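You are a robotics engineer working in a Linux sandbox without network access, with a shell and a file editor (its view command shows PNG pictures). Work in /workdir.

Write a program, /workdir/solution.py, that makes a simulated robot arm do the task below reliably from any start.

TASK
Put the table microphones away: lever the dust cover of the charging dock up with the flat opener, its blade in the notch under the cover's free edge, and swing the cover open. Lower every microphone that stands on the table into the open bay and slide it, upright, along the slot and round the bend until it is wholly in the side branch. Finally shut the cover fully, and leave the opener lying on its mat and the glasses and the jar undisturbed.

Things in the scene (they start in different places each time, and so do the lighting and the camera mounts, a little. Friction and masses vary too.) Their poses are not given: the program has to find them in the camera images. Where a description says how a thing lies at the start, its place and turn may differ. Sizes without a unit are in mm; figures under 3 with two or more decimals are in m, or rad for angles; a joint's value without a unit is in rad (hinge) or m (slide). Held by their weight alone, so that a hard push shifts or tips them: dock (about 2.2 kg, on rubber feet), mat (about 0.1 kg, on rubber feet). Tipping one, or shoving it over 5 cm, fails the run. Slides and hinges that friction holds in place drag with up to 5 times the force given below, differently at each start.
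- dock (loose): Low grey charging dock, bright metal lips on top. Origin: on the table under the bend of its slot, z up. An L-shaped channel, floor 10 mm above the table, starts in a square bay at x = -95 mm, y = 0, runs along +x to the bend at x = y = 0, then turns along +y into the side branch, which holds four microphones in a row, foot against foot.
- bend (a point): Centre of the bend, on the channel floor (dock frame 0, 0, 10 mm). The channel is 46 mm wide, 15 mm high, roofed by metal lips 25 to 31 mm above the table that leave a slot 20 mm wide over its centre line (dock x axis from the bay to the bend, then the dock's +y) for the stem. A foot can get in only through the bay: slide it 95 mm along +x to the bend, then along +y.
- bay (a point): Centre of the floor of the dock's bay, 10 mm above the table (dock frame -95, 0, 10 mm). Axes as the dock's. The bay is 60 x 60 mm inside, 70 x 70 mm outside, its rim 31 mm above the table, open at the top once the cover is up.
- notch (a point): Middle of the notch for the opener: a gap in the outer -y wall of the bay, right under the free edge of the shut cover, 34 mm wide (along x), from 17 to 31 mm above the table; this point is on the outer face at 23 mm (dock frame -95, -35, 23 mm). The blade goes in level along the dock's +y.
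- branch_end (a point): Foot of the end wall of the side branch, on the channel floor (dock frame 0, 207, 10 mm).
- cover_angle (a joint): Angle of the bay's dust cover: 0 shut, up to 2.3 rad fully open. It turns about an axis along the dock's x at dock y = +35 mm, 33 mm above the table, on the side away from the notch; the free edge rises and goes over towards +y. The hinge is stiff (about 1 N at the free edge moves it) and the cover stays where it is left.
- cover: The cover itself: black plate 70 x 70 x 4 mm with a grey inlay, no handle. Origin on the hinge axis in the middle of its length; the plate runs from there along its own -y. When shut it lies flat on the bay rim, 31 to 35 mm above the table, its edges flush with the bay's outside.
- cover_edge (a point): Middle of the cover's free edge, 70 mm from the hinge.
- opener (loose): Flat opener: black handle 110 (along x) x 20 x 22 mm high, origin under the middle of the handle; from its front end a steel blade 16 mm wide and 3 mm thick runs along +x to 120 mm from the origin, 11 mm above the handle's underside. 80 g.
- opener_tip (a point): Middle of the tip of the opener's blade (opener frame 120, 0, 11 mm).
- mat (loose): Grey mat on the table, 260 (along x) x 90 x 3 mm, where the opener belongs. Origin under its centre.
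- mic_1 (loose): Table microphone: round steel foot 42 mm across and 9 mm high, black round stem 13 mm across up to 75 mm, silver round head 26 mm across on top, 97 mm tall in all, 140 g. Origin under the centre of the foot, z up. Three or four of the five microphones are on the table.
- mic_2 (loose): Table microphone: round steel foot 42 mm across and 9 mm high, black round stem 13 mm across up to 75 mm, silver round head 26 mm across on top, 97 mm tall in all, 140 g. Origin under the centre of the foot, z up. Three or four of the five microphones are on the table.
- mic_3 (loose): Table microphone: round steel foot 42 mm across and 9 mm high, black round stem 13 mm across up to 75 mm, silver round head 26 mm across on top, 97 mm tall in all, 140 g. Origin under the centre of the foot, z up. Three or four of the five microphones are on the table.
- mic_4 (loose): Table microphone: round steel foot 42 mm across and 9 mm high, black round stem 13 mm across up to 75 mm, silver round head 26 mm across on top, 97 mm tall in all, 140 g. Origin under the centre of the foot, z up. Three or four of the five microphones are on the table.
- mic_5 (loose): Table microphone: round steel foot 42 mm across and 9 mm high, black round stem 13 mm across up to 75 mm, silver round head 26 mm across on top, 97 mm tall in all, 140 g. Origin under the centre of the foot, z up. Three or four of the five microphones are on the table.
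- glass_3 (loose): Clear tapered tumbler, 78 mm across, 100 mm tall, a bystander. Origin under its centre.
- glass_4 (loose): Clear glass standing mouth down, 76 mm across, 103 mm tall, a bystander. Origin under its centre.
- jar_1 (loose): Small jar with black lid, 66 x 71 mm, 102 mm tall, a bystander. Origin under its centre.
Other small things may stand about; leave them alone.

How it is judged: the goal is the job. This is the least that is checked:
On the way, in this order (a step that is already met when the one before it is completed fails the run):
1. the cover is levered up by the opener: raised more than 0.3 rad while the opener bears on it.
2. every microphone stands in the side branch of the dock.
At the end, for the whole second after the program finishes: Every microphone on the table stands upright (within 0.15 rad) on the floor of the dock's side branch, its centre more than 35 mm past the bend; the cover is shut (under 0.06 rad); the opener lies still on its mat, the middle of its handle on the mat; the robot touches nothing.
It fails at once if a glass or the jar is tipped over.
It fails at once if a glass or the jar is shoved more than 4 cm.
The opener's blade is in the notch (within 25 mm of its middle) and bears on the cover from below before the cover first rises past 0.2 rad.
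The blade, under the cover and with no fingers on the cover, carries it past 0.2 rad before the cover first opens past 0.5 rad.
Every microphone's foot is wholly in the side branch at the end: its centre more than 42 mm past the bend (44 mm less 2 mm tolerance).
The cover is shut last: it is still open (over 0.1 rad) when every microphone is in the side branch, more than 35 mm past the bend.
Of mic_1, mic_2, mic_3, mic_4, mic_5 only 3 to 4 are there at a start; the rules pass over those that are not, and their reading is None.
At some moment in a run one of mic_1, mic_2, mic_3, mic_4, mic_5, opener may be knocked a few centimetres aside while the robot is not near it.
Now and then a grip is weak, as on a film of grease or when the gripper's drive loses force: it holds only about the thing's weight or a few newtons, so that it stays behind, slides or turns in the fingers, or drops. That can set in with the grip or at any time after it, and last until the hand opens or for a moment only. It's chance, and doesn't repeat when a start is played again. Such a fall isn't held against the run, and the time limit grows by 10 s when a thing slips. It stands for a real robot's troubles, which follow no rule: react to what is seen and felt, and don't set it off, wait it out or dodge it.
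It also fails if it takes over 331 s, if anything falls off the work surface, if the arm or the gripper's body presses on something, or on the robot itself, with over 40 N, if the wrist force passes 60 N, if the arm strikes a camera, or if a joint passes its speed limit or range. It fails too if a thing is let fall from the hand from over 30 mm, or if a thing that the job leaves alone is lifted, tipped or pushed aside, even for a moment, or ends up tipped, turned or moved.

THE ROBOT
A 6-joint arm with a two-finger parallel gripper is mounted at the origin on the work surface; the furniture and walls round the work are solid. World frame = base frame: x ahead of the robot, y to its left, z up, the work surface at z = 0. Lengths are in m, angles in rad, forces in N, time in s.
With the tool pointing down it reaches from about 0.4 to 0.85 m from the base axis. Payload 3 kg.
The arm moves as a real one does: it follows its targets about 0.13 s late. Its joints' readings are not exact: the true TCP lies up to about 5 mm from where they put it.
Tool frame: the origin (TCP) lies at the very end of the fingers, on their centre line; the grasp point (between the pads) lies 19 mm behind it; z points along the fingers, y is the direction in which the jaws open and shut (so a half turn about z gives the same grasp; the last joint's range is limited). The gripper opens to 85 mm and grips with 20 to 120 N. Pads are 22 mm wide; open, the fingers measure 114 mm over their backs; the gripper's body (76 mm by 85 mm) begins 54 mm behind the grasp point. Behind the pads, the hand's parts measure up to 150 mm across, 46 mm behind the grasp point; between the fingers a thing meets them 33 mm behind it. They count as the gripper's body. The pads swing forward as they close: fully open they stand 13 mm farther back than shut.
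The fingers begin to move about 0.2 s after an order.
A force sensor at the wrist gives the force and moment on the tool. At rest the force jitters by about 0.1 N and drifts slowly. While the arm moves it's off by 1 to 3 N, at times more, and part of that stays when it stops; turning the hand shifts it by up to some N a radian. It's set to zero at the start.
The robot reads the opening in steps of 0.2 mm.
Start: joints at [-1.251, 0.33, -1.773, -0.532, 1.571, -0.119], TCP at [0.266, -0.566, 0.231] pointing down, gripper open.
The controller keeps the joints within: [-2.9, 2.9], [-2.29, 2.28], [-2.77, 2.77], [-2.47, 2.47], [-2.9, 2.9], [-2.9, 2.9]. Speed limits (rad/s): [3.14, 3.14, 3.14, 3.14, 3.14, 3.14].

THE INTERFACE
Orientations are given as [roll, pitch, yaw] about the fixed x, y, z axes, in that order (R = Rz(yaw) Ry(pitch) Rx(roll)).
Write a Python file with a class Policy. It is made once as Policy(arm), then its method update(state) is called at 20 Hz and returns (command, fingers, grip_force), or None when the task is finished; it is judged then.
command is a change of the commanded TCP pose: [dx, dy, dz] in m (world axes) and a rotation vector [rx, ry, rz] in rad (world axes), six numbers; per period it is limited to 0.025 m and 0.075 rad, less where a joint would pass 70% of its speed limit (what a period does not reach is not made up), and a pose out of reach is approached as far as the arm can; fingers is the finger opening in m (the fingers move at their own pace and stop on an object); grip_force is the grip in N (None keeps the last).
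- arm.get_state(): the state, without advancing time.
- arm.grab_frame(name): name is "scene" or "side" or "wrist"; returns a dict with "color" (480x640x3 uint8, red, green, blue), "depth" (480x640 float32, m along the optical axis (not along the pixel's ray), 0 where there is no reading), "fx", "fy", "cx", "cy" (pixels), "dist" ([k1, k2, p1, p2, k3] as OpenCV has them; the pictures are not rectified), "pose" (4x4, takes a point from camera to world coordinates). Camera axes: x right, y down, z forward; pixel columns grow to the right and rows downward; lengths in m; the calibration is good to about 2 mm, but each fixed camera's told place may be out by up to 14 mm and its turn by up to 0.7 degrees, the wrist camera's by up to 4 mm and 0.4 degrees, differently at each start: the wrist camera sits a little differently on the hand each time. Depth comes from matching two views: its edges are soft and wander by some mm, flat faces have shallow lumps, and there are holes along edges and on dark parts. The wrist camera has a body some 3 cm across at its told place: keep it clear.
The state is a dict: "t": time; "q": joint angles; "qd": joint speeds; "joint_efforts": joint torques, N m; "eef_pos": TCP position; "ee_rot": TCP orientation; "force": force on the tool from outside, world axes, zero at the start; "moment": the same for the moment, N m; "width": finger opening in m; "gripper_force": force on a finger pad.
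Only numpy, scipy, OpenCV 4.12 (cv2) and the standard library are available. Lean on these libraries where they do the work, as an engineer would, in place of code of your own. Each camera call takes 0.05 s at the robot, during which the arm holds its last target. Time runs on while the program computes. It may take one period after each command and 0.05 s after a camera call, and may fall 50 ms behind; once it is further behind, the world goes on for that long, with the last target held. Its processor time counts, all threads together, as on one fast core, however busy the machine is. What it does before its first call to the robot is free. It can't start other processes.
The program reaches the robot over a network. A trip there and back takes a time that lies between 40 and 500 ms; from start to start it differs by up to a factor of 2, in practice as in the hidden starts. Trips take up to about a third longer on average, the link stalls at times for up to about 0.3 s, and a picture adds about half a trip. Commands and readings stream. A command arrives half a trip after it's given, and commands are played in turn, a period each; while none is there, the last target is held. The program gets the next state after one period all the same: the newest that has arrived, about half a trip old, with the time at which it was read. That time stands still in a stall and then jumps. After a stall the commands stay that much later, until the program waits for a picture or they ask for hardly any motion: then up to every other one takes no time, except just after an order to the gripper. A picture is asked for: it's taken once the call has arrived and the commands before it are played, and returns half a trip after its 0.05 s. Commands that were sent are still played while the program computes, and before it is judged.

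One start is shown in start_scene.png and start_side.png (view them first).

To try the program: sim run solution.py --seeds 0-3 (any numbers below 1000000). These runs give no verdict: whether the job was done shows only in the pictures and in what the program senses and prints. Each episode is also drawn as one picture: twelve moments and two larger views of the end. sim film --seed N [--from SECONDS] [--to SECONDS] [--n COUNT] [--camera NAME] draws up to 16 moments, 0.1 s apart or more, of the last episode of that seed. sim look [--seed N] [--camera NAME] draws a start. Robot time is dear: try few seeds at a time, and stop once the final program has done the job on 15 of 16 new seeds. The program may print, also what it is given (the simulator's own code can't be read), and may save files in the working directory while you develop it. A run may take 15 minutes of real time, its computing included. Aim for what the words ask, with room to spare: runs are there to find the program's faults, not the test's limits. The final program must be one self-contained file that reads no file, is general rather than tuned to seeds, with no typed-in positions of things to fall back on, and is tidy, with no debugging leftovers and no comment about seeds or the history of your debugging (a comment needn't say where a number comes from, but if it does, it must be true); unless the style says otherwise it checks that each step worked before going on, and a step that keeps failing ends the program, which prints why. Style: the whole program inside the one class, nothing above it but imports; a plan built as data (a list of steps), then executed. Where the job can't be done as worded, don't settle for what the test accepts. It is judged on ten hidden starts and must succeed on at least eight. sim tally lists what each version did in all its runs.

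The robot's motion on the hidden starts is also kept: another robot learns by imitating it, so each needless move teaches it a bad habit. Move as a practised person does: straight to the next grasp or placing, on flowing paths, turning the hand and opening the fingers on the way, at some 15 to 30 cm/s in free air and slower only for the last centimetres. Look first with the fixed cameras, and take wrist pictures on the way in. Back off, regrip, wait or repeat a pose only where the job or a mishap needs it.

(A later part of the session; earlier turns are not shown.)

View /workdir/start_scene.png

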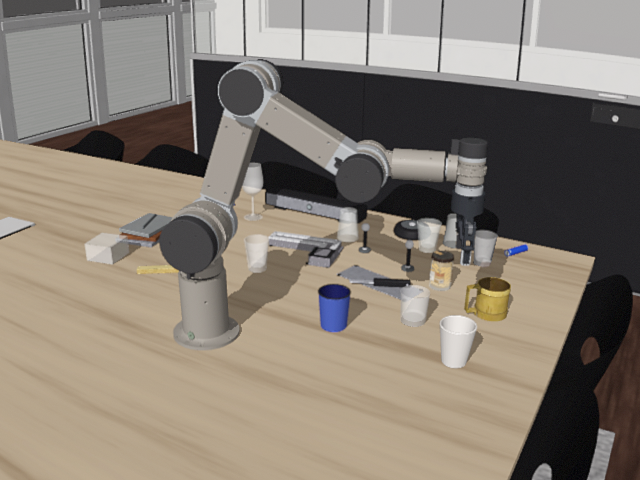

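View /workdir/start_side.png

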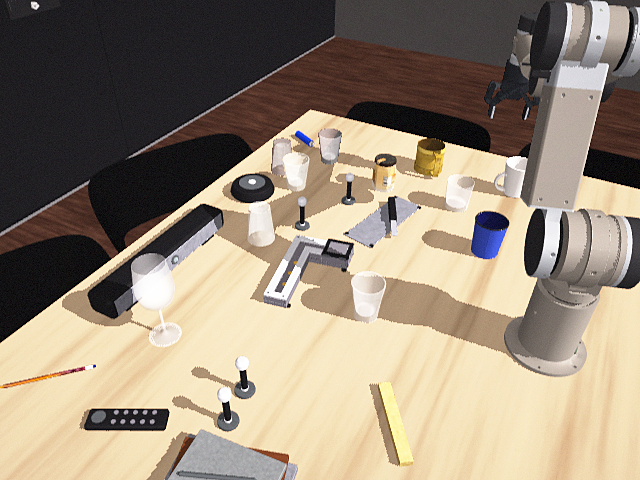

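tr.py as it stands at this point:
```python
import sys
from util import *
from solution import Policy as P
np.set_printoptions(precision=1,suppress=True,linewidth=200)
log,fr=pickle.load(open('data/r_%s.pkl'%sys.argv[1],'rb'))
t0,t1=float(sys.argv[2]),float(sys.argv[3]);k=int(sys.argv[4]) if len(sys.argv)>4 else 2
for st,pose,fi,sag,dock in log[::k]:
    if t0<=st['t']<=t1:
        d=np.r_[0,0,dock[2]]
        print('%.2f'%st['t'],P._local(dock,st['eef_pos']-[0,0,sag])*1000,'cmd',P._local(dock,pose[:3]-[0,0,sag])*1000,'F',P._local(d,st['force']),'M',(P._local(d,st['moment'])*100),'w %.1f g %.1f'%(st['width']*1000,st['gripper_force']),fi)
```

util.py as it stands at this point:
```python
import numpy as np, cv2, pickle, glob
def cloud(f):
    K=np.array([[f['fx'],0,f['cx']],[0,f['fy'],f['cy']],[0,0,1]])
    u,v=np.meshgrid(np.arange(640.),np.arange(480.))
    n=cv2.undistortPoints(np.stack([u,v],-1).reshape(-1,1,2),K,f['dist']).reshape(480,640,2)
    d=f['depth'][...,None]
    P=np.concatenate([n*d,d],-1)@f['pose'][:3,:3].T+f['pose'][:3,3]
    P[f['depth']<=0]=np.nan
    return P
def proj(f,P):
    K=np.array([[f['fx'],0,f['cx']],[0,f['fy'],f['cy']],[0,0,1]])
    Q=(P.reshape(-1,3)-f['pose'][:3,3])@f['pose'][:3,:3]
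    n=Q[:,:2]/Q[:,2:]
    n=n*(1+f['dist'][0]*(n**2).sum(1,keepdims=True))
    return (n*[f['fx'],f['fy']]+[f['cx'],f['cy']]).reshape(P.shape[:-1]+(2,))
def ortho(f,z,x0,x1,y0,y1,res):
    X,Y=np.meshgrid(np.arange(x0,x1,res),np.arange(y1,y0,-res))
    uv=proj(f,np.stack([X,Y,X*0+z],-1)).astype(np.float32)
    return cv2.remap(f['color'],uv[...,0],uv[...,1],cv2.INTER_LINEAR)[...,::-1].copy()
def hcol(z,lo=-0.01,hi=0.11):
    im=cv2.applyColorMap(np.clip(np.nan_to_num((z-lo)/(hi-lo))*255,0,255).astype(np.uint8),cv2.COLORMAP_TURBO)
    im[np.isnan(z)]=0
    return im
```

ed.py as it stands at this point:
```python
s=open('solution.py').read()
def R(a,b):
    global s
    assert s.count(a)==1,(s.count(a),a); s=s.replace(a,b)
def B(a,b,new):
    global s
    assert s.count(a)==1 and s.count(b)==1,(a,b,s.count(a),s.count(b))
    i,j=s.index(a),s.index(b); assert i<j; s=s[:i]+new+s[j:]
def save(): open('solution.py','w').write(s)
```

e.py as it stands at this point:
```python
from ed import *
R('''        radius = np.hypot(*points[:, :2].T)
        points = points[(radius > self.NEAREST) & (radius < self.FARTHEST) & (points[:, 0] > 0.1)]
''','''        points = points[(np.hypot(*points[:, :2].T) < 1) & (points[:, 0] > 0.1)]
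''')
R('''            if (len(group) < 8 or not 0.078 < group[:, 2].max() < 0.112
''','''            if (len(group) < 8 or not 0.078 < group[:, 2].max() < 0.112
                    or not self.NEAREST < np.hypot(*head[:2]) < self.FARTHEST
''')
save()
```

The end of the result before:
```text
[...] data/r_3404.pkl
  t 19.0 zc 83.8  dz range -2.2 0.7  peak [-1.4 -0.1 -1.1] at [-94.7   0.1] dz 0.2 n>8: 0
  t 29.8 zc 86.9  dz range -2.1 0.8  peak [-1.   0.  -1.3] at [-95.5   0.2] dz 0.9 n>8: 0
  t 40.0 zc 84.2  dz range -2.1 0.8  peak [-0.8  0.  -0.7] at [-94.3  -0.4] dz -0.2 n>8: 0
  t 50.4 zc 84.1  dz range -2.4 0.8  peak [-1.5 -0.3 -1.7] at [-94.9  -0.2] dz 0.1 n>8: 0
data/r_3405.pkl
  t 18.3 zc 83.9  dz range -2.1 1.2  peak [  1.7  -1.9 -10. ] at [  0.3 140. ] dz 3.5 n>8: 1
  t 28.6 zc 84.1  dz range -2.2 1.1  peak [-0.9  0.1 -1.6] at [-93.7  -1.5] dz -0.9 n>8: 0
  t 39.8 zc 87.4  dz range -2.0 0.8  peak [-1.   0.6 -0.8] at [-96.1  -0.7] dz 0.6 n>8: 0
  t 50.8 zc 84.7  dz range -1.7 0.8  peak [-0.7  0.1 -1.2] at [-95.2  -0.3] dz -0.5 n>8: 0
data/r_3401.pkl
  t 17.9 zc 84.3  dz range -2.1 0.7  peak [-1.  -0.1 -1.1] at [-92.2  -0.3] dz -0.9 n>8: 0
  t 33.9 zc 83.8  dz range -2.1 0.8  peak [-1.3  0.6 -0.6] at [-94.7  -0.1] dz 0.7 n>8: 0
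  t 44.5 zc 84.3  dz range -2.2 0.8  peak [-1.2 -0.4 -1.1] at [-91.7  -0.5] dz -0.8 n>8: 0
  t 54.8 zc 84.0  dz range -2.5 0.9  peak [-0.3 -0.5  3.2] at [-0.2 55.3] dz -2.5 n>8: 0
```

```bash
cd /workdir && python3 tr.py 3405 20.8 22.6 1; python3 - <<'E'
from util import *
np.set_printoptions(precision=3,suppress=True,linewidth=200)
log,fr=pickle.load(open('data/r_3405.pkl','rb'))
for st,*_ in log:
    if 21.2<st['t']<22: print('%.2f'%st['t'],st['qd'],st['ee_rot'])
E
```

```text
20.82 [ 0.2 50.7 83.4] cmd [-0.7 83.9 83.9] F [-1.1  2.  -2.1] M [-3.7 -0.9  4.5] w 24.1 g 34.4 0.0
20.88 [-0.4 55.7 82.7] cmd [-0.7 88.9 83.9] F [-1.8  2.7 -1.3] M [-4.8 -1.8  5. ] w 24.1 g 34.4 0.0
20.93 [-0.8 60.8 82.3] cmd [-0.7 93.8 83.9] F [-1.1  3.8 -0.8] M [-4.6 -1.3  5.5] w 24.1 g 34.4 0.0
20.98 [-1.2 65.8 82. ] cmd [-0.7 98.8 83.9] F [-1.2  2.4 -1.2] M [-5.2 -1.5  5.2] w 24.1 g 34.4 0.0
21.02 [-1.4 70.8 81.8] cmd [ -0.7 103.8  83.9] F [-1.1  2.6 -2.1] M [-4. -1.  5.] w 24.1 g 34.4 0.0
21.07 [-1.4 75.7 81.9] cmd [ -0.7 108.7  83.9] F [-1.3  2.7 -1.6] M [-3.9 -1.   4.9] w 24.1 g 34.4 0.0
21.13 [-1.2 81.4 82.4] cmd [ -0.7 113.7  83.9] F [-0.6  2.4 -1.4] M [-5.3 -6.1  4.7] w 24.1 g 34.4 0.0
21.18 [-1.1 85.5 82.8] cmd [ -0.7 118.7  83.9] F [-0.9  2.4 -1. ] M [-4.  -2.3  4.3] w 24.1 g 34.4 0.0
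21.22 [-1.2 89.7 83. ] cmd [ -0.7 123.6  83.9] F [-1.   1.9 -0.4] M [-4.6 -2.5  4.6] w 24.1 g 34.4 0.0
21.28 [-1.4 96.3 83.2] cmd [ -0.7 128.6  83.9] F [-1.4  2.2 -1.6] M [-4.5 -2.5  4.6] w 24.1 g 34.4 0.0
21.32 [ -1.6 100.5  83.2] cmd [ -0.7 133.6  83.9] F [-1.   2.4 -1.6] M [-4.9 -1.9  5. ] w 24.1 g 34.4 0.0
21.38 [ -1.9 106.3  83.2] cmd [ -0.7 138.5  83.9] F [-1.6  2.8 -1.1] M [-4.3 -1.8  4.8] w 24.1 g 34.4 0.0
21.43 [ -2.2 110.4  83.2] cmd [ -0.7 143.5  83.9] F [-1.2  3.  -1.1] M [-4.8 -2.1  5.1] w 24.1 g 34.4 0.0
21.48 [ -2.6 116.2  83.2] cmd [ -0.7 148.4  83.9] F [-0.5  2.  -1.2] M [-5.  -0.7  5.2] w 24.1 g 34.4 0.0
21.52 [ -2.8 120.3  83.3] cmd [ -0.7 153.4  83.9] F [-1.1  2.6 -2.6] M [-4.8 -1.4  5.4] w 24.1 g 34.4 0.0
21.57 [ -2.1 125.3  84.2] cmd [ -0.7 158.4  83.9] F [-1.3  2.4 -1.3] M [-4.2 -1.   4.4] w 24.1 g 34.4 0.0
21.62 [ -1.2 130.2  85.4] cmd [ -0.7 163.3  83.8] F [-1.3  2.8 -1.4] M [-3.7 -1.4  5. ] w 24.1 g 34.4 0.0
21.68 [ -0.4 135.1  86.5] cmd [ -0.7 168.   83.6] F [-1.2  2.1 -1.7] M [-5.5 -0.6  5.5] w 24.1 g 34.4 0.0
21.73 [  0.3 140.   87.4] cmd [ -0.7 171.3  83.2] F [  0.6   0.8 -11.4] M [-40.1 -15.6   3.3] w 24.1 g 35.0 0.0
21.77 [ -0.1 144.9  87.4] cmd [ -0.7 174.3  82.8] F [-1.1  2.3 -5. ] M [-12.2   5.4   3.7] w 24.1 g 35.7 0.0
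21.82 [  0.  149.9  87.3] cmd [ -0.7 177.2  82.3] F [-1.6  1.7 -5. ] M [-27.9   8.9   3.9] w 24.1 g 35.8 0.0
21.88 [  0.4 155.8  87.2] cmd [ -0.7 180.2  81.8] F [-2.1  2.5 -1.1] M [-7.5 11.8  4.7] w 24.1 g 36.0 0.0
21.93 [  0.4 160.7  86.8] cmd [ -0.7 182.3  81.4] F [-1.2  3.1 -1.8] M [-8.6  8.8  4.8] w 24.1 g 36.0 0.0
21.98 [  0.2 164.5  86.3] cmd [ -0.7 183.4  81.2] F [-1.   2.6 -2.4] M [ 3.2 -1.6  4.1] w 24.1 g 36.0 0.0
22.03 [  0.  169.1  85.5] cmd [ -0.7 183.4  81.2] F [-1.3  3.  -1.4] M [-5.8 -1.5  4.4] w 24.1 g 36.0 0.05
22.08 [ -0.1 172.5  84.7] cmd [ -0.7 183.4  81.2] F [-1.6  2.3 -1.3] M [-2.  -1.   4.3] w 24.1 g 36.0 0.05
22.13 [ -0.2 175.6  84. ] cmd [ -0.7 183.4  81.2] F [-0.8  2.6 -1.2] M [-3.1 -1.1  4.5] w 24.1 g 36.0 0.05
22.18 [ -0.3 177.9  83.4] cmd [ -0.7 183.4  81.2] F [-1.2  2.7 -1.4] M [-4.2 -1.9  5.4] w 24.1 g 36.0 0.05
22.23 [ -0.5 180.6  82.7] cmd [ -0.7 183.4  81.2] F [-0.9  3.1 -1. ] M [-0.6 -0.7  5.5] w 24.1 g 36.0 0.05
22.28 [ -0.5 182.1  82.3] cmd [ -0.7 183.4  81.2] F [-1.   2.8 -1.8] M [-2.3 -1.1  5.3] w 24.1 g 36.0 0.05
22.33 [ -0.6 182.9  82. ] cmd [ -0.7 183.4  81.2] F [-1.   2.6 -1.5] M [-2.3 -1.6  4.3] w 24.1 g 36.0 0.05
22.38 [  1.3 183.3  81.7] cmd [  1.2 183.6  82.2] F [-0.9  2.5 -1.4] M [-4.3 -1.6  5.2] w 24.1 g 36.0 0.05
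21.22 [ 0.165 -0.006 -0.001 -0.003 -0.001  0.163] [-3.139 -0.001  1.659]
21.28 [ 0.165  0.001 -0.001  0.     0.001  0.162] [-3.139 -0.001  1.659]
21.32 [ 0.164  0.     0.    -0.003 -0.003  0.164] [-3.139 -0.001  1.659]
21.38 [ 0.165 -0.002 -0.002 -0.001  0.002  0.166] [-3.139 -0.     1.659]
21.43 [ 0.163 -0.002 -0.001  0.001 -0.001  0.165] [-3.139 -0.     1.659]
21.48 [ 0.164 -0.    -0.004 -0.001 -0.002  0.165] [-3.139 -0.001  1.659]
21.52 [ 0.163 -0.001  0.027 -0.004 -0.001  0.161] [-3.139 -0.     1.659]
21.57 [ 0.165 -0.     0.055 -0.002 -0.001  0.163] [-3.141 -0.     1.659]
21.62 [ 0.164 -0.001  0.057  0.004  0.002  0.165] [ 3.139 -0.     1.659]
21.68 [ 0.163  0.001  0.057 -0.002  0.001  0.162] [ 3.136 -0.     1.659]
21.73 [ 0.162  0.006  0.042  0.051 -0.005  0.167] [ 3.134 -0.     1.659]
21.77 [0.166 0.018 0.063 0.044 0.002 0.162] [ 3.136 -0.     1.658]
21.82 [0.166 0.031 0.058 0.032 0.007 0.164] [ 3.136 -0.     1.659]
21.88 [0.164 0.035 0.063 0.027 0.001 0.163] [ 3.136 -0.001  1.659]
21.93 [0.16  0.044 0.058 0.032 0.002 0.157] [ 3.136 -0.     1.659]
21.98 [0.14  0.047 0.052 0.022 0.001 0.133] [ 3.137 -0.001  1.659]
```

```bash
cd /workdir && cat > e.py <<'E'
from ed import *
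B('''    def _careful(self, limit):''','''    def _reachable''','''    def _careful(self, limit):
        """A guard against losing the load and against a force over `limit`, a brief graze apart."""
        rest, readings = self.state["force"].copy(), set()

        def guard():
            self._keep_hold()
            force = np.linalg.norm(self.state["force"] - rest)
            if force > limit:
                readings.add(self.state["t"])
            else:
                readings.clear()
            if len(readings) > 1 or force > 2 * limit:
                raise self.Mishap(f"met a force of {force:.0f} N")
        return guard

''')
save()
E
python3 e.py; awk 'length>103{print FILENAME":"NR": "$0}' solution.py; python3 -m pyflakes solution.py 2>&1 | head; for n in $(grep -o 'def [a-z_]*' solution.py | cut -c5- | sort -u) $(grep -oE '\b[A-Z][A-Z_]{2,}\b' solution.py | sort -u); do c=$(grep -cw "$n" solution.py); [ $c -lt 2 ] && echo once: $n; done
```

```text
solution.py:1024:         solid[self._map_cells(self._between(view, 0.015, 0.24, self._smooth(view.frame["depth"], 5)))] = 1
solution.py:1086:                                      [*rim.mean(axis=0), self.FOOT_RADIUS], loss="cauchy", f_scale=0.5).x
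solution.py:1115:         free = low & np.isfinite(light) & ~self._over_dock(grid.reshape(-1, 3), 0.03).reshape(low.shape)
solution.py:1135:                          (self._between(view, 0.008, 0.07, view.smooth), self._between(view, 0.006, 0.07)))
solution.py:1183:         return self._frame(self._place(line, [sign * shoulder, 0, height]), line[2] + np.pi * (sign < 0),
once: __init__
once: update
once: CC_STAT_AREA
once: INTER_LINEAR
once: MORPH_ELLIPSE
once: MORPH_OPEN
once: TM_CCOEFF_NORMED
once: TM_CCORR
```

```bash
cd /workdir && cat > e.py <<'E'
from ed import *
R('''        solid[self._map_cells(self._between(view, 0.015, 0.24, self._smooth(view.frame["depth"], 5)))] = 1
''','''        smooth = self._smooth(view.frame["depth"], 5)
        solid[self._map_cells(self._between(view, 0.015, 0.24, smooth))] = 1
''')
R('''[*rim.mean(axis=0), self.FOOT_RADIUS], loss="cauchy", f_scale=0.5).x''','''[*rim.mean(axis=0), self.FOOT_RADIUS],
                                     loss="cauchy", f_scale=0.5).x''')
R('''        free = low & np.isfinite(light) & ~self._over_dock(grid.reshape(-1, 3), 0.03).reshape(low.shape)
''','''        dock = self._over_dock(grid.reshape(-1, 3), 0.03).reshape(low.shape)
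        free = low & np.isfinite(light) & ~dock
''')
R('''(self._between(view, 0.008, 0.07, view.smooth), self._between(view, 0.006, 0.07)))''','''(self._between(view, 0.008, 0.07, view.smooth),
                          self._between(view, 0.006, 0.07)))''')
R('''        return self._frame(self._place(line, [sign * shoulder, 0, height]), line[2] + np.pi * (sign < 0),
                           -np.arctan(slope), [self.HANDLE_END, 0, top])''','''        return self._frame(self._place(line, [sign * shoulder, 0, height]),
                           line[2] + np.pi * (sign < 0), -np.arctan(slope), [self.HANDLE_END, 0, top])''')
save()
E
python3 e.py && sim run solution.py --seeds 200-203
```

```text
seed 200: ran (60.4 s, 0.08 s of it while the program computed)
  peaks (forces smoothed over 0.04 s; joint_speed as a share of its limit): {'wrist_N': 10.55, 'joint_speed': 0.31}
  printed:
      0.0 s  done: survey the table
     10.2 s  done: lever the cover open
     12.4 s  done: lay the opener on its mat
     23.6 s  done: stow microphone 2
     33.8 s  done: stow microphone 4
     43.8 s  done: stow microphone 3
     53.9 s  done: stow microphone 1
     54.2 s  done: look for microphones left over
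     58.4 s  done: shut the cover
     58.8 s  done: look whether the opener is still on its mat
    The job is done.
seed 201: ran (49.48 s, 0.09 s of it while the program computed)
  peaks (forces smoothed over 0.04 s; joint_speed as a share of its limit): {'wrist_N': 17.95, 'joint_speed': 0.33}
  printed:
      0.0 s  done: survey the table
     10.4 s  done: lever the cover open
     12.6 s  done: lay the opener on its mat
     22.4 s  done: stow microphone 2
     33.1 s  done: stow microphone 3
     43.1 s  done: stow microphone 1
     43.4 s  done: look for microphones left over
     47.7 s  done: shut the cover
     47.9 s  done: look whether the opener is still on its mat
    The job is done.
seed 202: ran (62.88 s, 0.11 s of it while the program computed)
  peaks (forces smoothed over 0.04 s; joint_speed as a share of its limit): {'wrist_N': 10.43, 'joint_speed': 0.33}
  printed:
      0.0 s  done: survey the table
     10.5 s  done: lever the cover open
     12.8 s  done: lay the opener on its mat
     23.8 s  done: stow microphone 2
     31.2 s  could not stow microphone 4: the grip on it gave way
     37.3 s  done: stow microphone 4
     46.7 s  done: stow microphone 1
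     56.5 s  done: stow microphone 3
     56.9 s  done: look for microphones left over
     61.1 s  done: shut the cover
     61.4 s  done: look whether the opener is still on its mat
    The job is done.
seed 203: ran (63.65 s, 0.1 s of it while the program computed)
  peaks (forces smoothed over 0.04 s; joint_speed as a share of its limit): {'wrist_N': 10.76, 'joint_speed': 0.35}
  printed:
      0.0 s  done: survey the table
     10.1 s  done: lever the cover open
     12.5 s  done: lay the opener on its mat
     22.2 s  done: stow microphone 3
     32.1 s  done: stow microphone 1
     41.4 s  done: stow microphone 2
     51.2 s  done: stow microphone 4
     51.5 s  done: look for microphones left over
     55.7 s  done: shut the cover
     56.0 s  done: look whether the opener is still on its mat
     61.3 s  done: put the opener back on its mat
     62.2 s  done: take the hand away
    The job is done.
seed 200 drawn, picture: /workdir/pics/film_78_200.png
seed 201 drawn, picture: /workdir/pics/film_78_201.png
seed 202 drawn, picture: /workdir/pics/film_78_202.png
seed 203 drawn, picture: /workdir/pics/film_78_203.png
4 run
```

```bash
cd /workdir && cat > ends.py <<'E'
import sys,glob,os,cv2,numpy as np
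ims=[]
for s in sys.argv[1:]:
    fn=max(glob.glob('pics/film_*_%s.png'%s),key=os.path.getmtime);im=cv2.imread(fn)
    top=cv2.resize(im[450:675,900:1200],(600,450));side=im[675:,600:]
    ims.append(np.vstack([side,top]));cv2.putText(ims[-1],s,(500,30),0,1,(0,0,255),2)
cv2.imwrite('a.png',cv2.resize(np.hstack(ims),None,fx=.82,fy=.82,interpolation=cv2.INTER_AREA))
E
python3 ends.py 200 201 202 203
```

View /workdir/a.png

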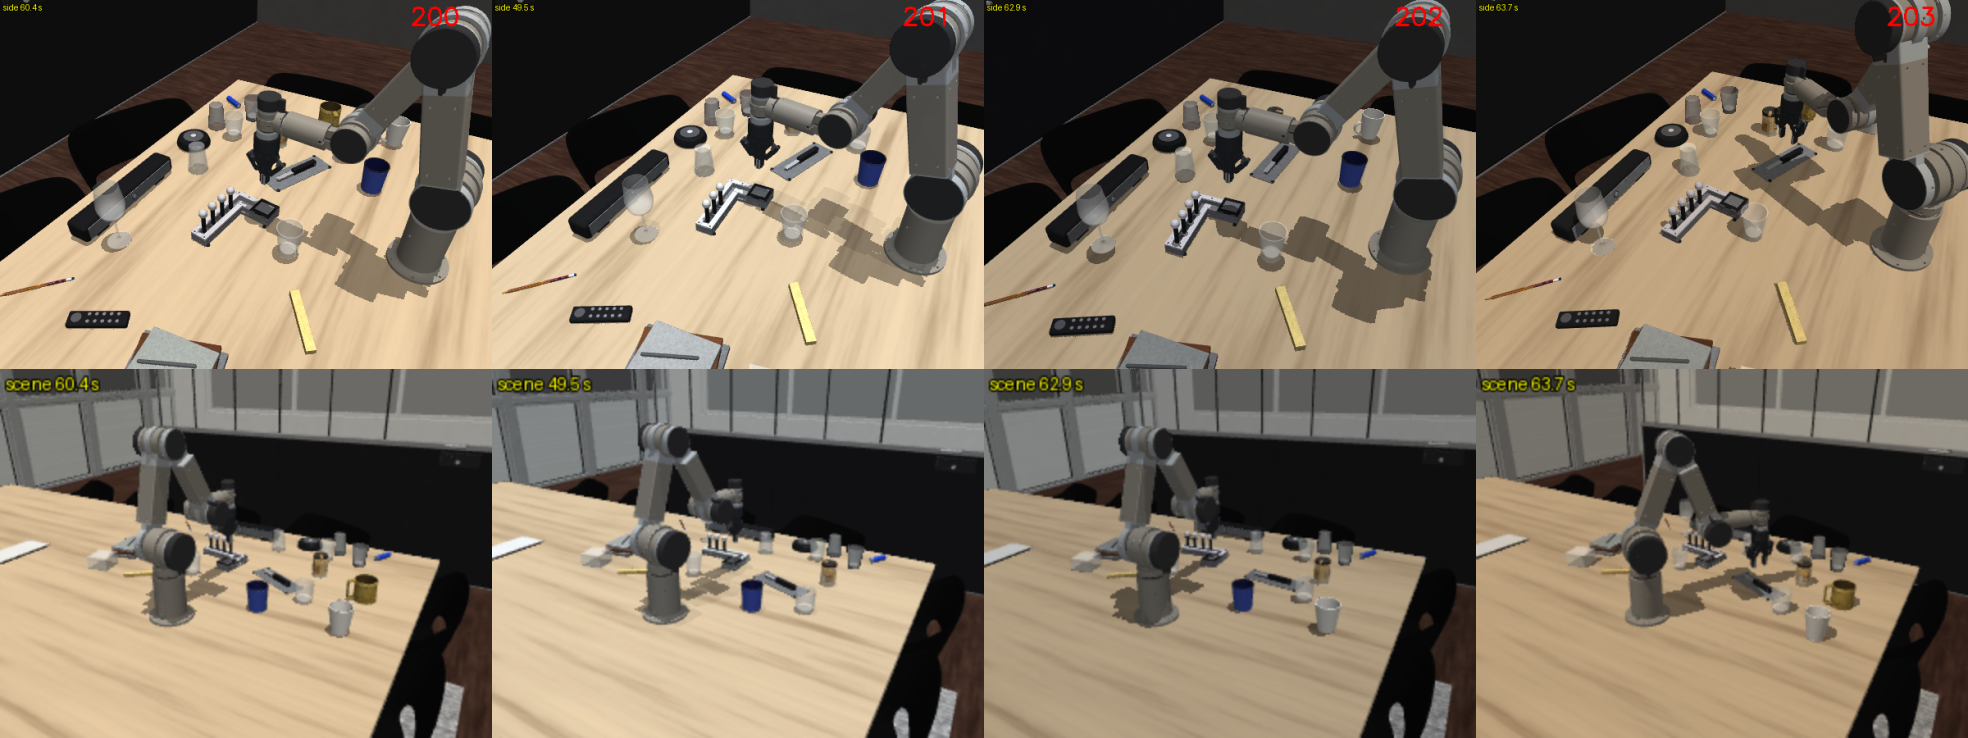

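```bash
cd /workdir && sim run solution.py --seeds 204-207 | grep -v "done: \(survey\|look for\|stow\|lay\)" ; python3 ends.py 204 205 206 207
```

View /workdir/a.png

```text
seed 204: ran (57.33 s, 0.1 s of it while the program computed)
  peaks (forces smoothed over 0.04 s; joint_speed as a share of its limit): {'wrist_N': 11.78, 'joint_speed': 0.3}
  printed:
      9.8 s  done: lever the cover open
     55.5 s  done: shut the cover
     55.8 s  done: look whether the opener is still on its mat
    The job is done.
seed 205: ran (63.92 s, 0.12 s of it while the program computed)
  peaks (forces smoothed over 0.04 s; joint_speed as a share of its limit): {'wrist_N': 10.68, 'joint_speed': 0.38}
  printed:
     10.5 s  done: lever the cover open
     17.8 s  could not stow microphone 4: it slipped out of the fingers
     62.0 s  done: shut the cover
     62.3 s  done: look whether the opener is still on its mat
    The job is done.
seed 206: ran (56.86 s, 0.1 s of it while the program computed)
  peaks (forces smoothed over 0.04 s; joint_speed as a share of its limit): {'wrist_N': 11.27, 'joint_speed': 0.35}
  printed:
     10.8 s  done: lever the cover open
     20.3 s  could not stow microphone 3: met a force of 26 N
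     45.7 s  could not stow microphone 1: the grip on it gave way
     54.9 s  done: shut the cover
     55.2 s  done: look whether the opener is still on its mat
    The job is done.
seed 207: ran (51.61 s, 0.1 s of it while the program computed)
  peaks (forces smoothed over 0.04 s; joint_speed as a share of its limit): {'wrist_N': 9.87, 'joint_speed': 0.29}
  printed:
      9.9 s  done: lever the cover open
     26.1 s  could not stow microphone 2: it slipped out of the fingers
     49.8 s  done: shut the cover
     50.1 s  done: look whether the opener is still on its mat
    The job is done.
seed 204 drawn, picture: /workdir/pics/film_82_204.png
seed 205 drawn, picture: /workdir/pics/film_82_205.png
seed 206 drawn, picture: /workdir/pics/film_82_206.png
seed 207 drawn, picture: /workdir/pics/film_82_207.png
4 run
```

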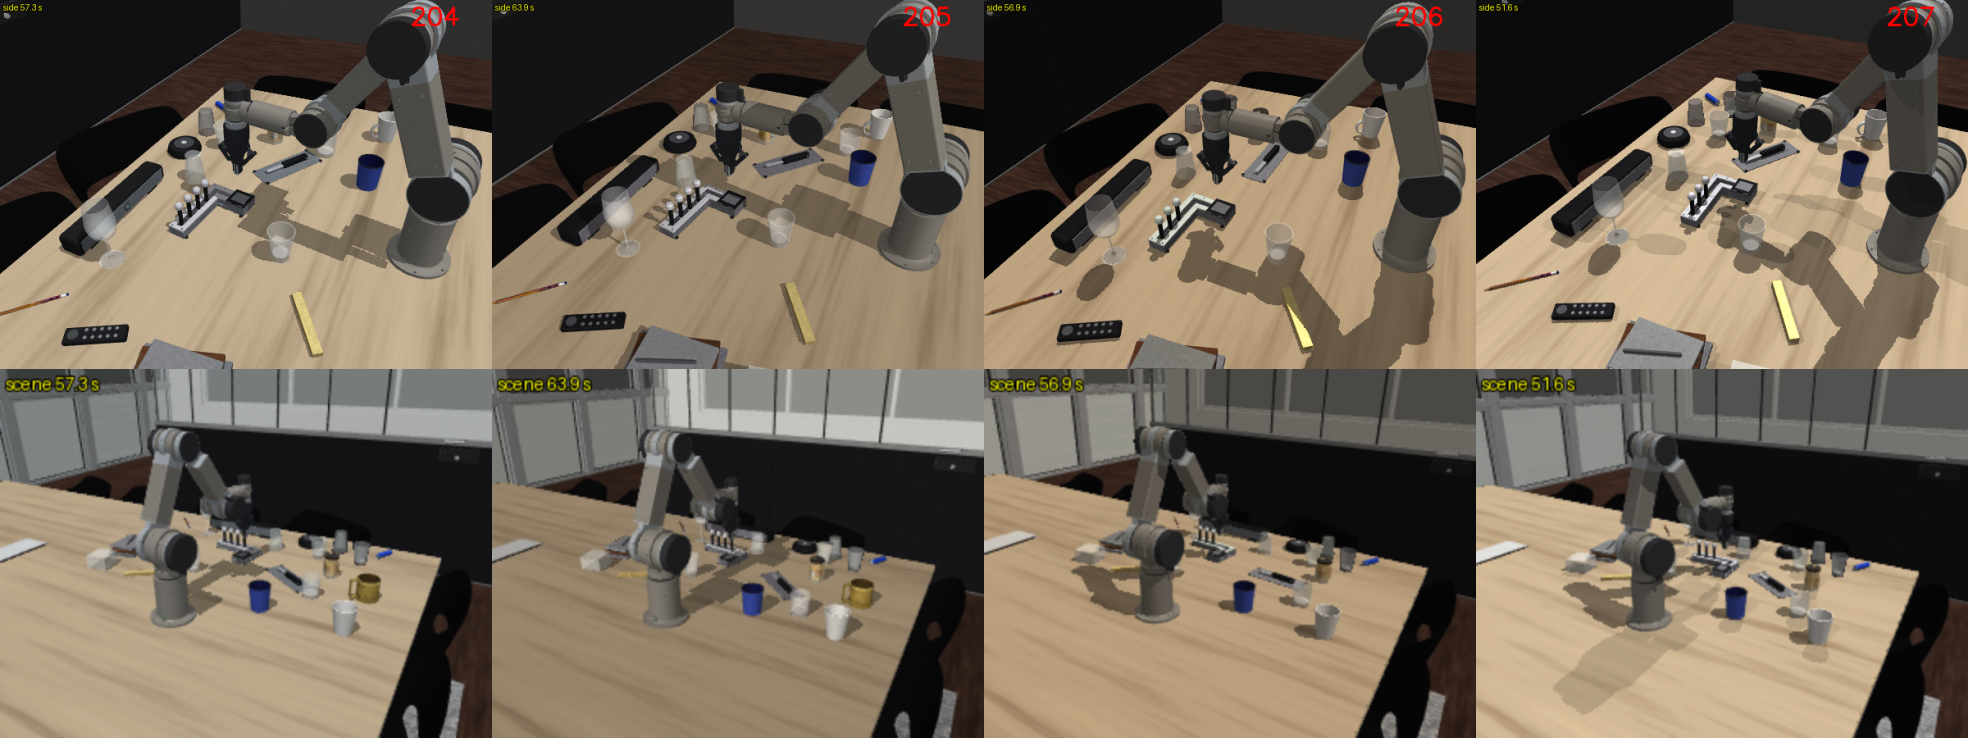

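```bash
cd /workdir && sim film --seed 206 --from 19.0 --to 20.5 --n 16 --camera wrist
```

```text
picture: /workdir/pics/part_4_206.png
```

View /workdir/pics/part_4_206.png

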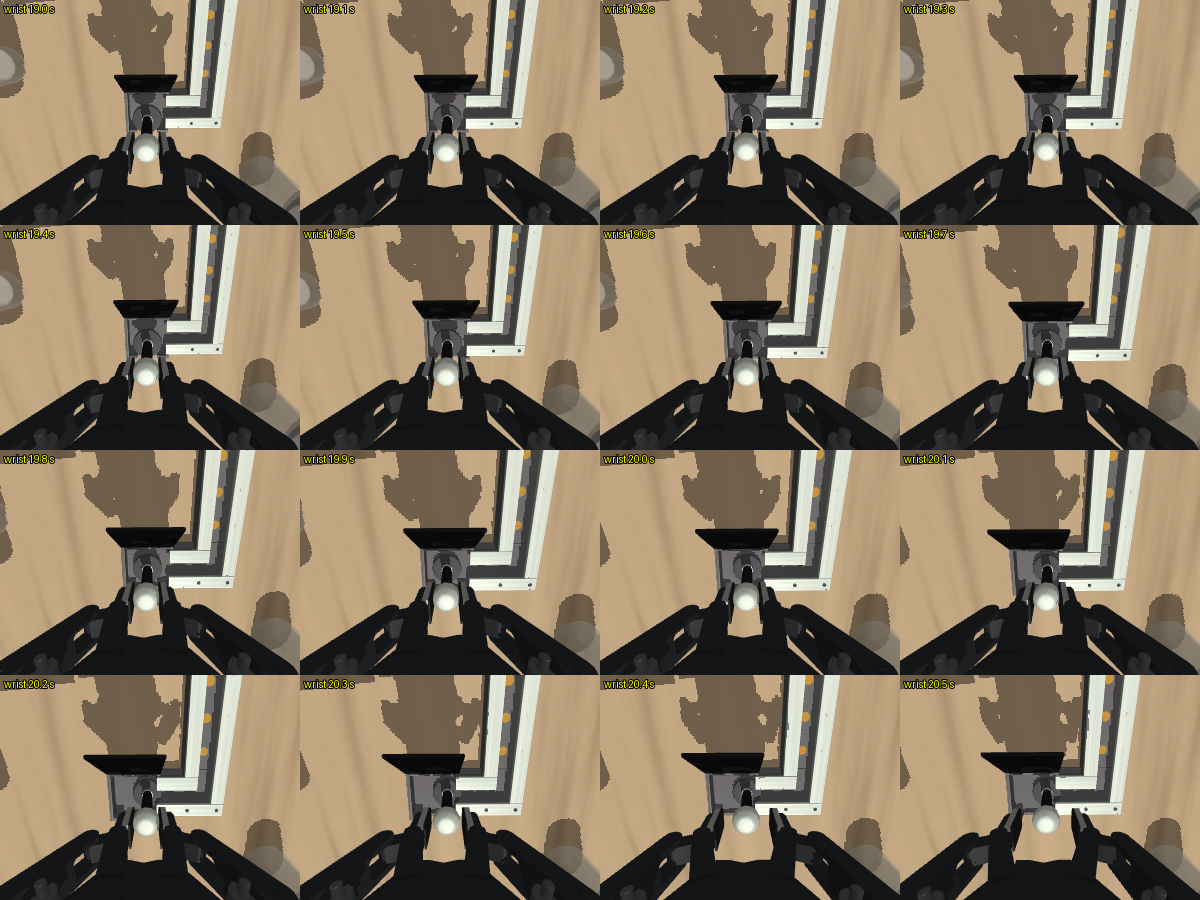

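```bash
cd /workdir && sim run solution.py --seeds 208-211 | grep -v "done: \(survey\|look for\|stow\|lay\)" ; python3 ends.py 208 209 210 211
```

View /workdir/a.png

```text
seed 208: ran (55.71 s, 0.09 s of it while the program computed)
  peaks (forces smoothed over 0.04 s; joint_speed as a share of its limit): {'wrist_N': 9.39, 'joint_speed': 0.36}
  printed:
      6.4 s  could not lever the cover open: it slipped out of the fingers
     14.2 s  done: lever the cover open
     53.7 s  done: shut the cover
     54.1 s  done: look whether the opener is still on its mat
    The job is done.
seed 209: ran (58.89 s, 0.09 s of it while the program computed)
  peaks (forces smoothed over 0.04 s; joint_speed as a share of its limit): {'wrist_N': 15.78, 'joint_speed': 0.36}
  printed:
     10.8 s  done: lever the cover open
     57.0 s  done: shut the cover
     57.3 s  done: look whether the opener is still on its mat
    The job is done.
seed 210: ran (57.08 s, 0.11 s of it while the program computed)
  peaks (forces smoothed over 0.04 s; joint_speed as a share of its limit): {'wrist_N': 9.56, 'joint_speed': 0.32}
  printed:
     10.4 s  done: lever the cover open
     55.3 s  done: shut the cover
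     55.5 s  done: look whether the opener is still on its mat
    The job is done.
seed 211: ran (58.86 s, 0.1 s of it while the program computed)
  peaks (forces smoothed over 0.04 s; joint_speed as a share of its limit): {'wrist_N': 14.71, 'joint_speed': 0.33}
  printed:
     10.2 s  done: lever the cover open
     57.0 s  done: shut the cover
     57.3 s  done: look whether the opener is still on its mat
    The job is done.
seed 208 drawn, picture: /workdir/pics/film_86_208.png
seed 209 drawn, picture: /workdir/pics/film_86_209.png
seed 210 drawn, picture: /workdir/pics/film_86_210.png
seed 211 drawn, picture: /workdir/pics/film_86_211.png
4 run
```

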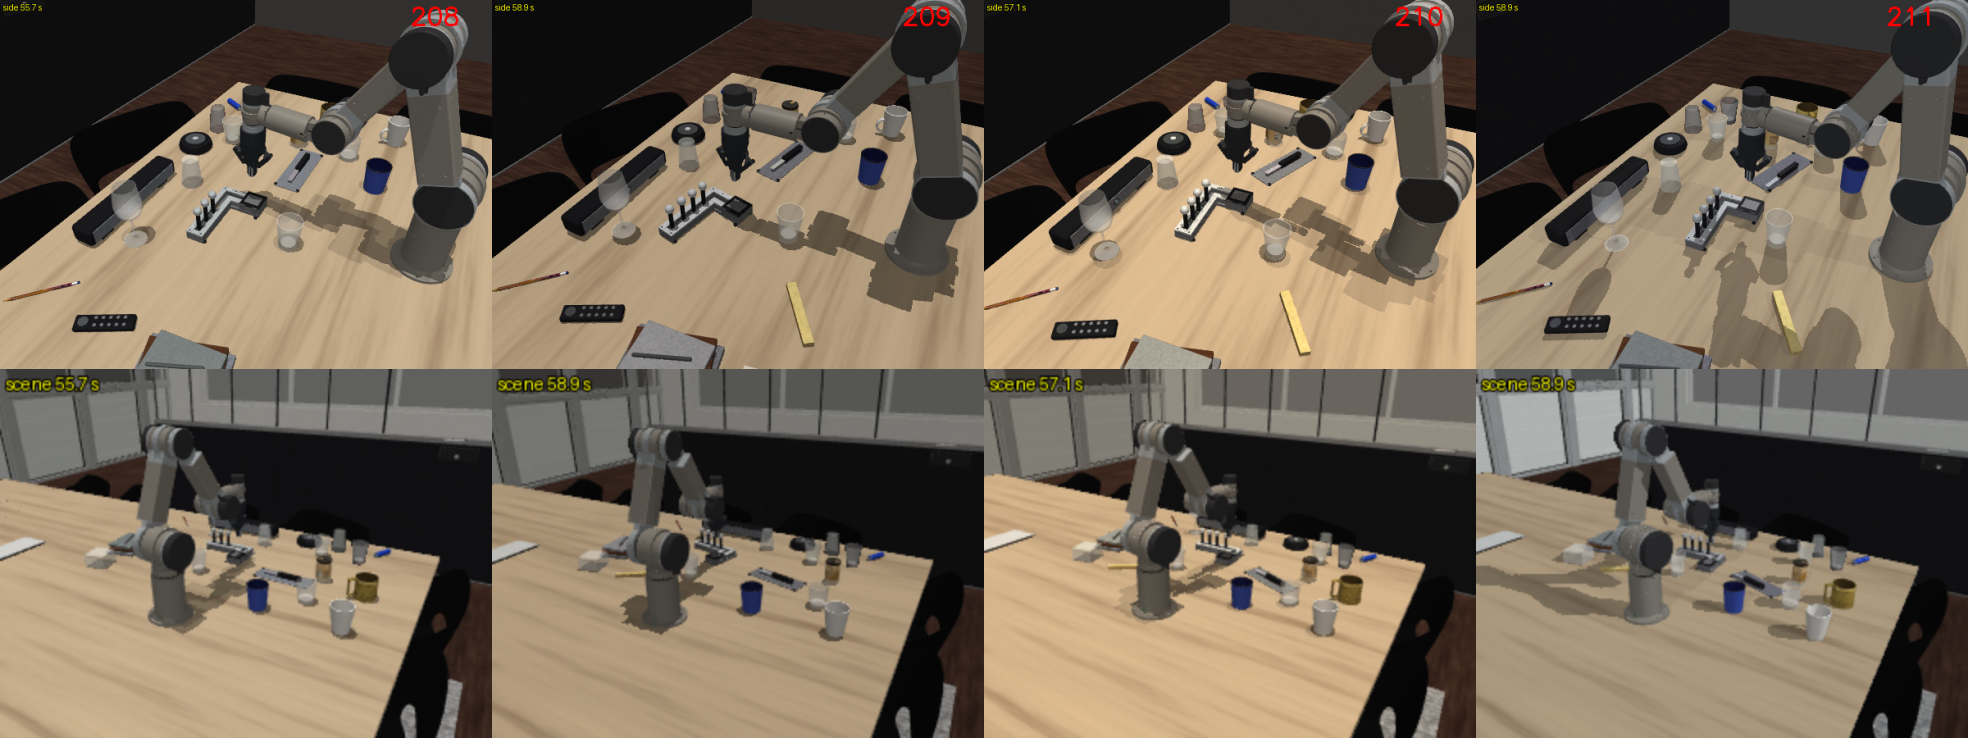

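```bash
cd /workdir && sim run solution.py --seeds 212-215 | grep -v "done: \(survey\|look for\|stow\|lay\)" ; python3 ends.py 212 213 214 215; sim tally | tail -4
```

View /workdir/a.png

```text
seed 212: ran (58.32 s, 0.12 s of it while the program computed)
  peaks (forces smoothed over 0.04 s; joint_speed as a share of its limit): {'wrist_N': 10.74, 'joint_speed': 0.34}
  printed:
     10.3 s  done: lever the cover open
     56.5 s  done: shut the cover
     56.8 s  done: look whether the opener is still on its mat
    The job is done.
seed 213: ran (50.28 s, 0.11 s of it while the program computed)
  peaks (forces smoothed over 0.04 s; joint_speed as a share of its limit): {'wrist_N': 10.75, 'joint_speed': 0.34}
  printed:
      9.9 s  done: lever the cover open
     48.5 s  done: shut the cover
     48.8 s  done: look whether the opener is still on its mat
    The job is done.
seed 214: ran (77.43 s, 0.12 s of it while the program computed)
  peaks (forces smoothed over 0.04 s; joint_speed as a share of its limit): {'wrist_N': 23.54, 'joint_speed': 0.37}
  printed:
      8.8 s  could not lever the cover open: met a force of 23 N
     20.5 s  done: lever the cover open
     42.0 s  could not stow microphone 4: the grip on it gave way
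     69.9 s  done: shut the cover
     70.2 s  done: look whether the opener is still on its mat
     75.1 s  done: put the opener back on its mat
     76.0 s  done: take the hand away
    The job is done.
seed 215: stopped at 7.64 s: the force at the wrist passed 60 N (7.64 s, 0.11 s of it while the program computed)
  peaks (forces smoothed over 0.04 s; joint_speed as a share of its limit): {'wrist_N': 60.63, 'joint_speed': 0.29}
  printed:
seed 212 drawn, picture: /workdir/pics/film_90_212.png
seed 213 drawn, picture: /workdir/pics/film_90_213.png
seed 214 drawn, picture: /workdir/pics/film_90_214.png
seed 215 drawn, picture: /workdir/pics/film_90_215.png
4 run
version 12, solution.py: 8 runs, on seeds 100-107; peak wrist force 61 N, highest fall 1 mm, largest shift of a thing to be left alone 0 mm
version 13, dev.py: 4 runs, on seeds 100,102,104,107; peak wrist force 61 N, highest fall 0 mm, largest shift of a thing to be left alone 0 mm
version 14, dev.py: 4 runs, on seeds 102,107-109; peak wrist force 15 N, highest fall 0 mm, largest shift of a thing to be left alone 0 mm
version 15, solution.py as it stands: 16 runs, on seeds 200-215; peak wrist force 61 N, highest fall 1 mm, largest shift of a thing to be left alone 0 mm
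```

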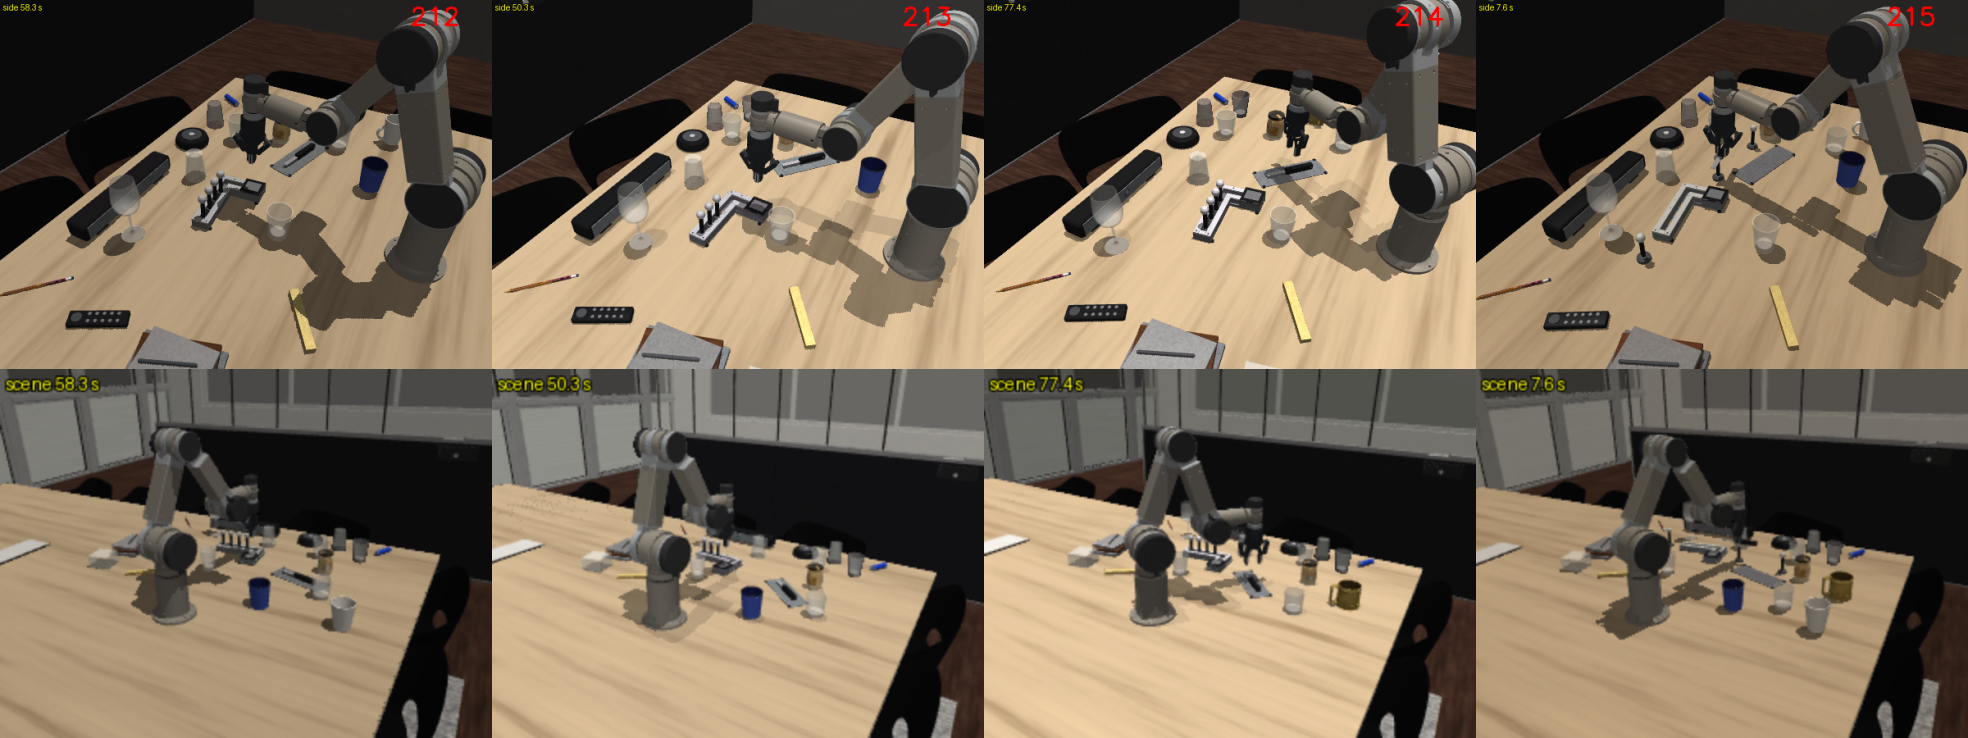

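```bash
cd /workdir && sim film --seed 215 --from 0 --to 7.6 --n 12 --camera side; sim film --seed 214 --from 7.4 --to 20.5 --n 16 --camera wrist
```

```text
picture: /workdir/pics/part_5_215.png
picture: /workdir/pics/part_6_214.png
```

View /workdir/pics/part_5_215.png

View /workdir/pics/part_6_214.png

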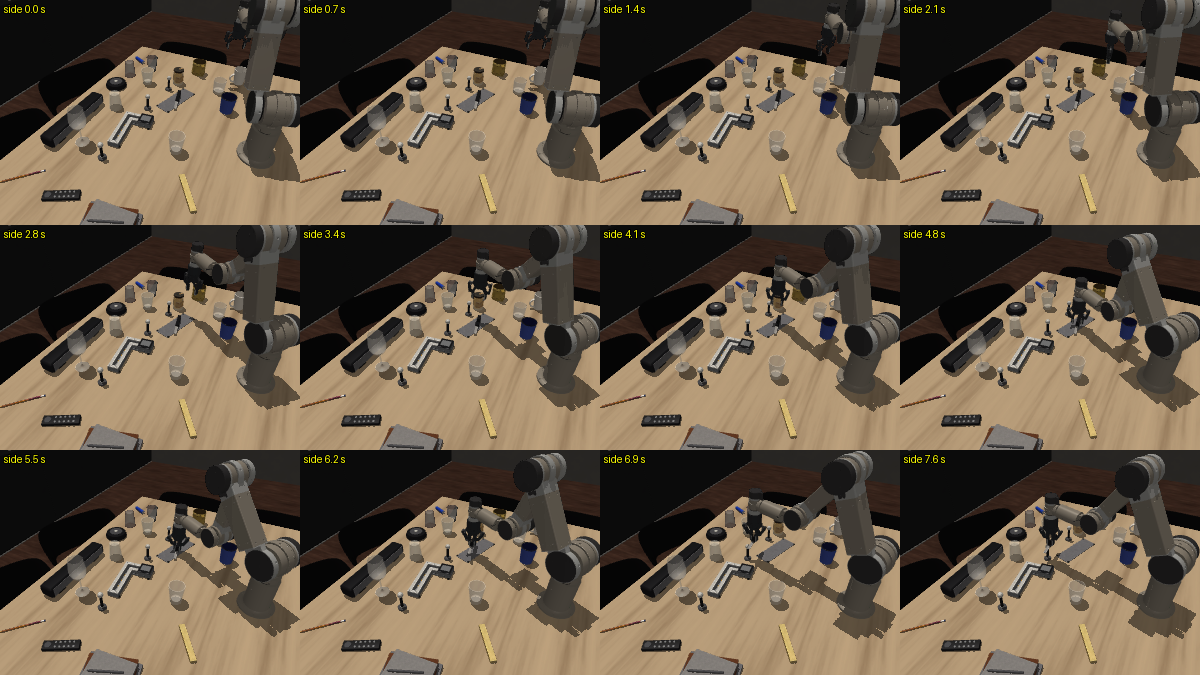

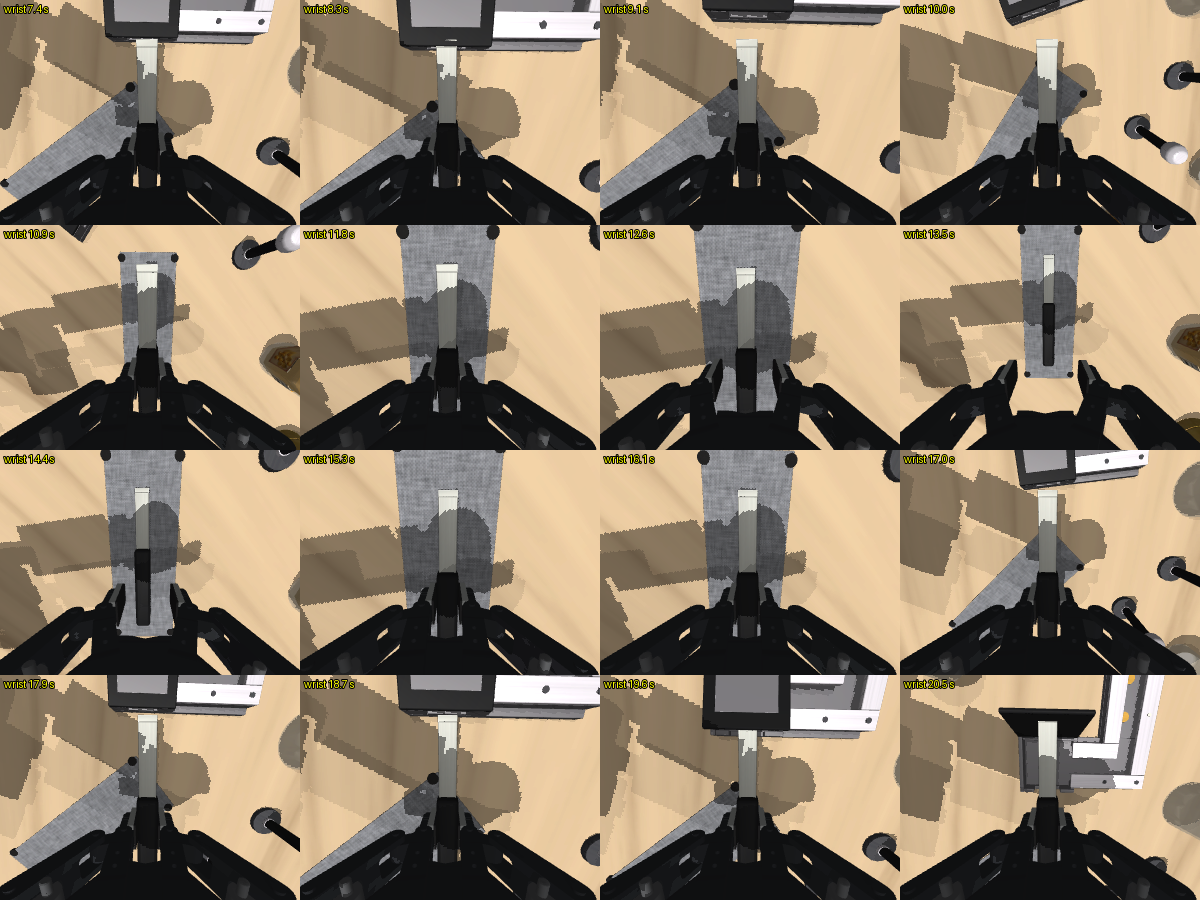

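```bash
cd /workdir && sim film --seed 214 --from 7.7 --to 8.8 --n 12 --camera wrist; sed -n 1,12p solution.py; grep -n -i "seed\|debug\|pickle\|open(" solution.py; grep -c "" solution.py
```

View /workdir/pics/part_7_214.png

```text
picture: /workdir/pics/part_7_214.png
from collections import Counter
from types import SimpleNamespace

import cv2
import numpy as np
from scipy.optimize import least_squares, linear_sum_assignment
from scipy.spatial import ConvexHull
from scipy.spatial.transform import Rotation


class Policy:
    """Levers the dock's cover open, stows the microphones and shuts the cover.
1276
```

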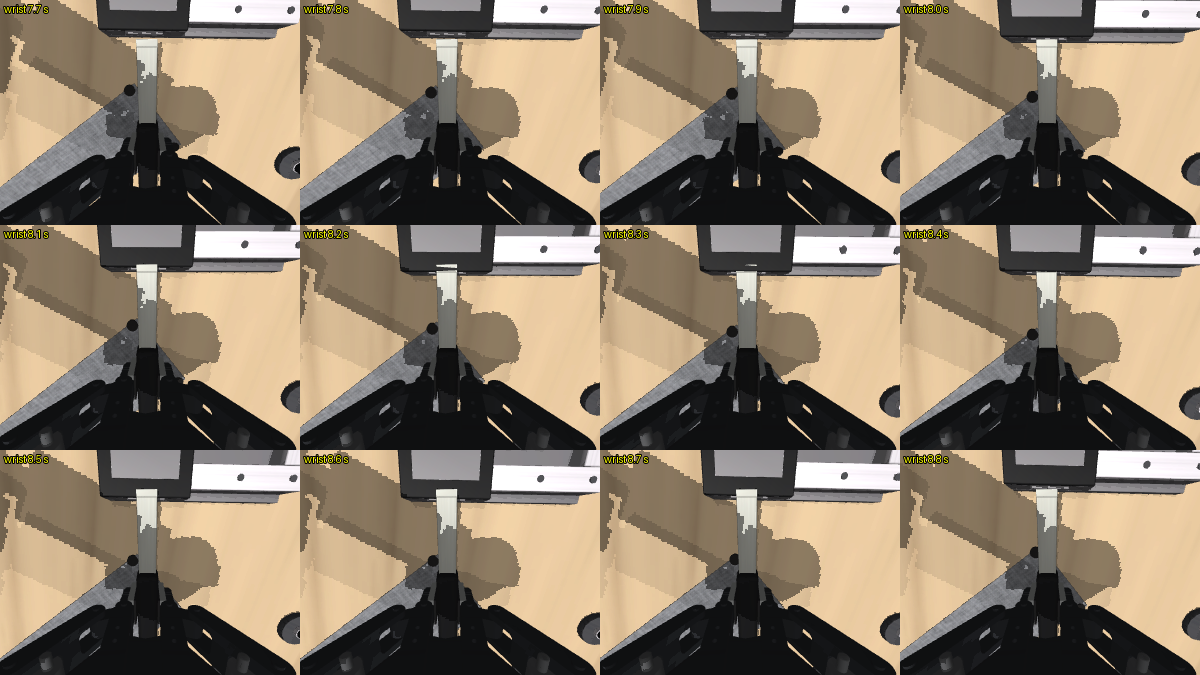

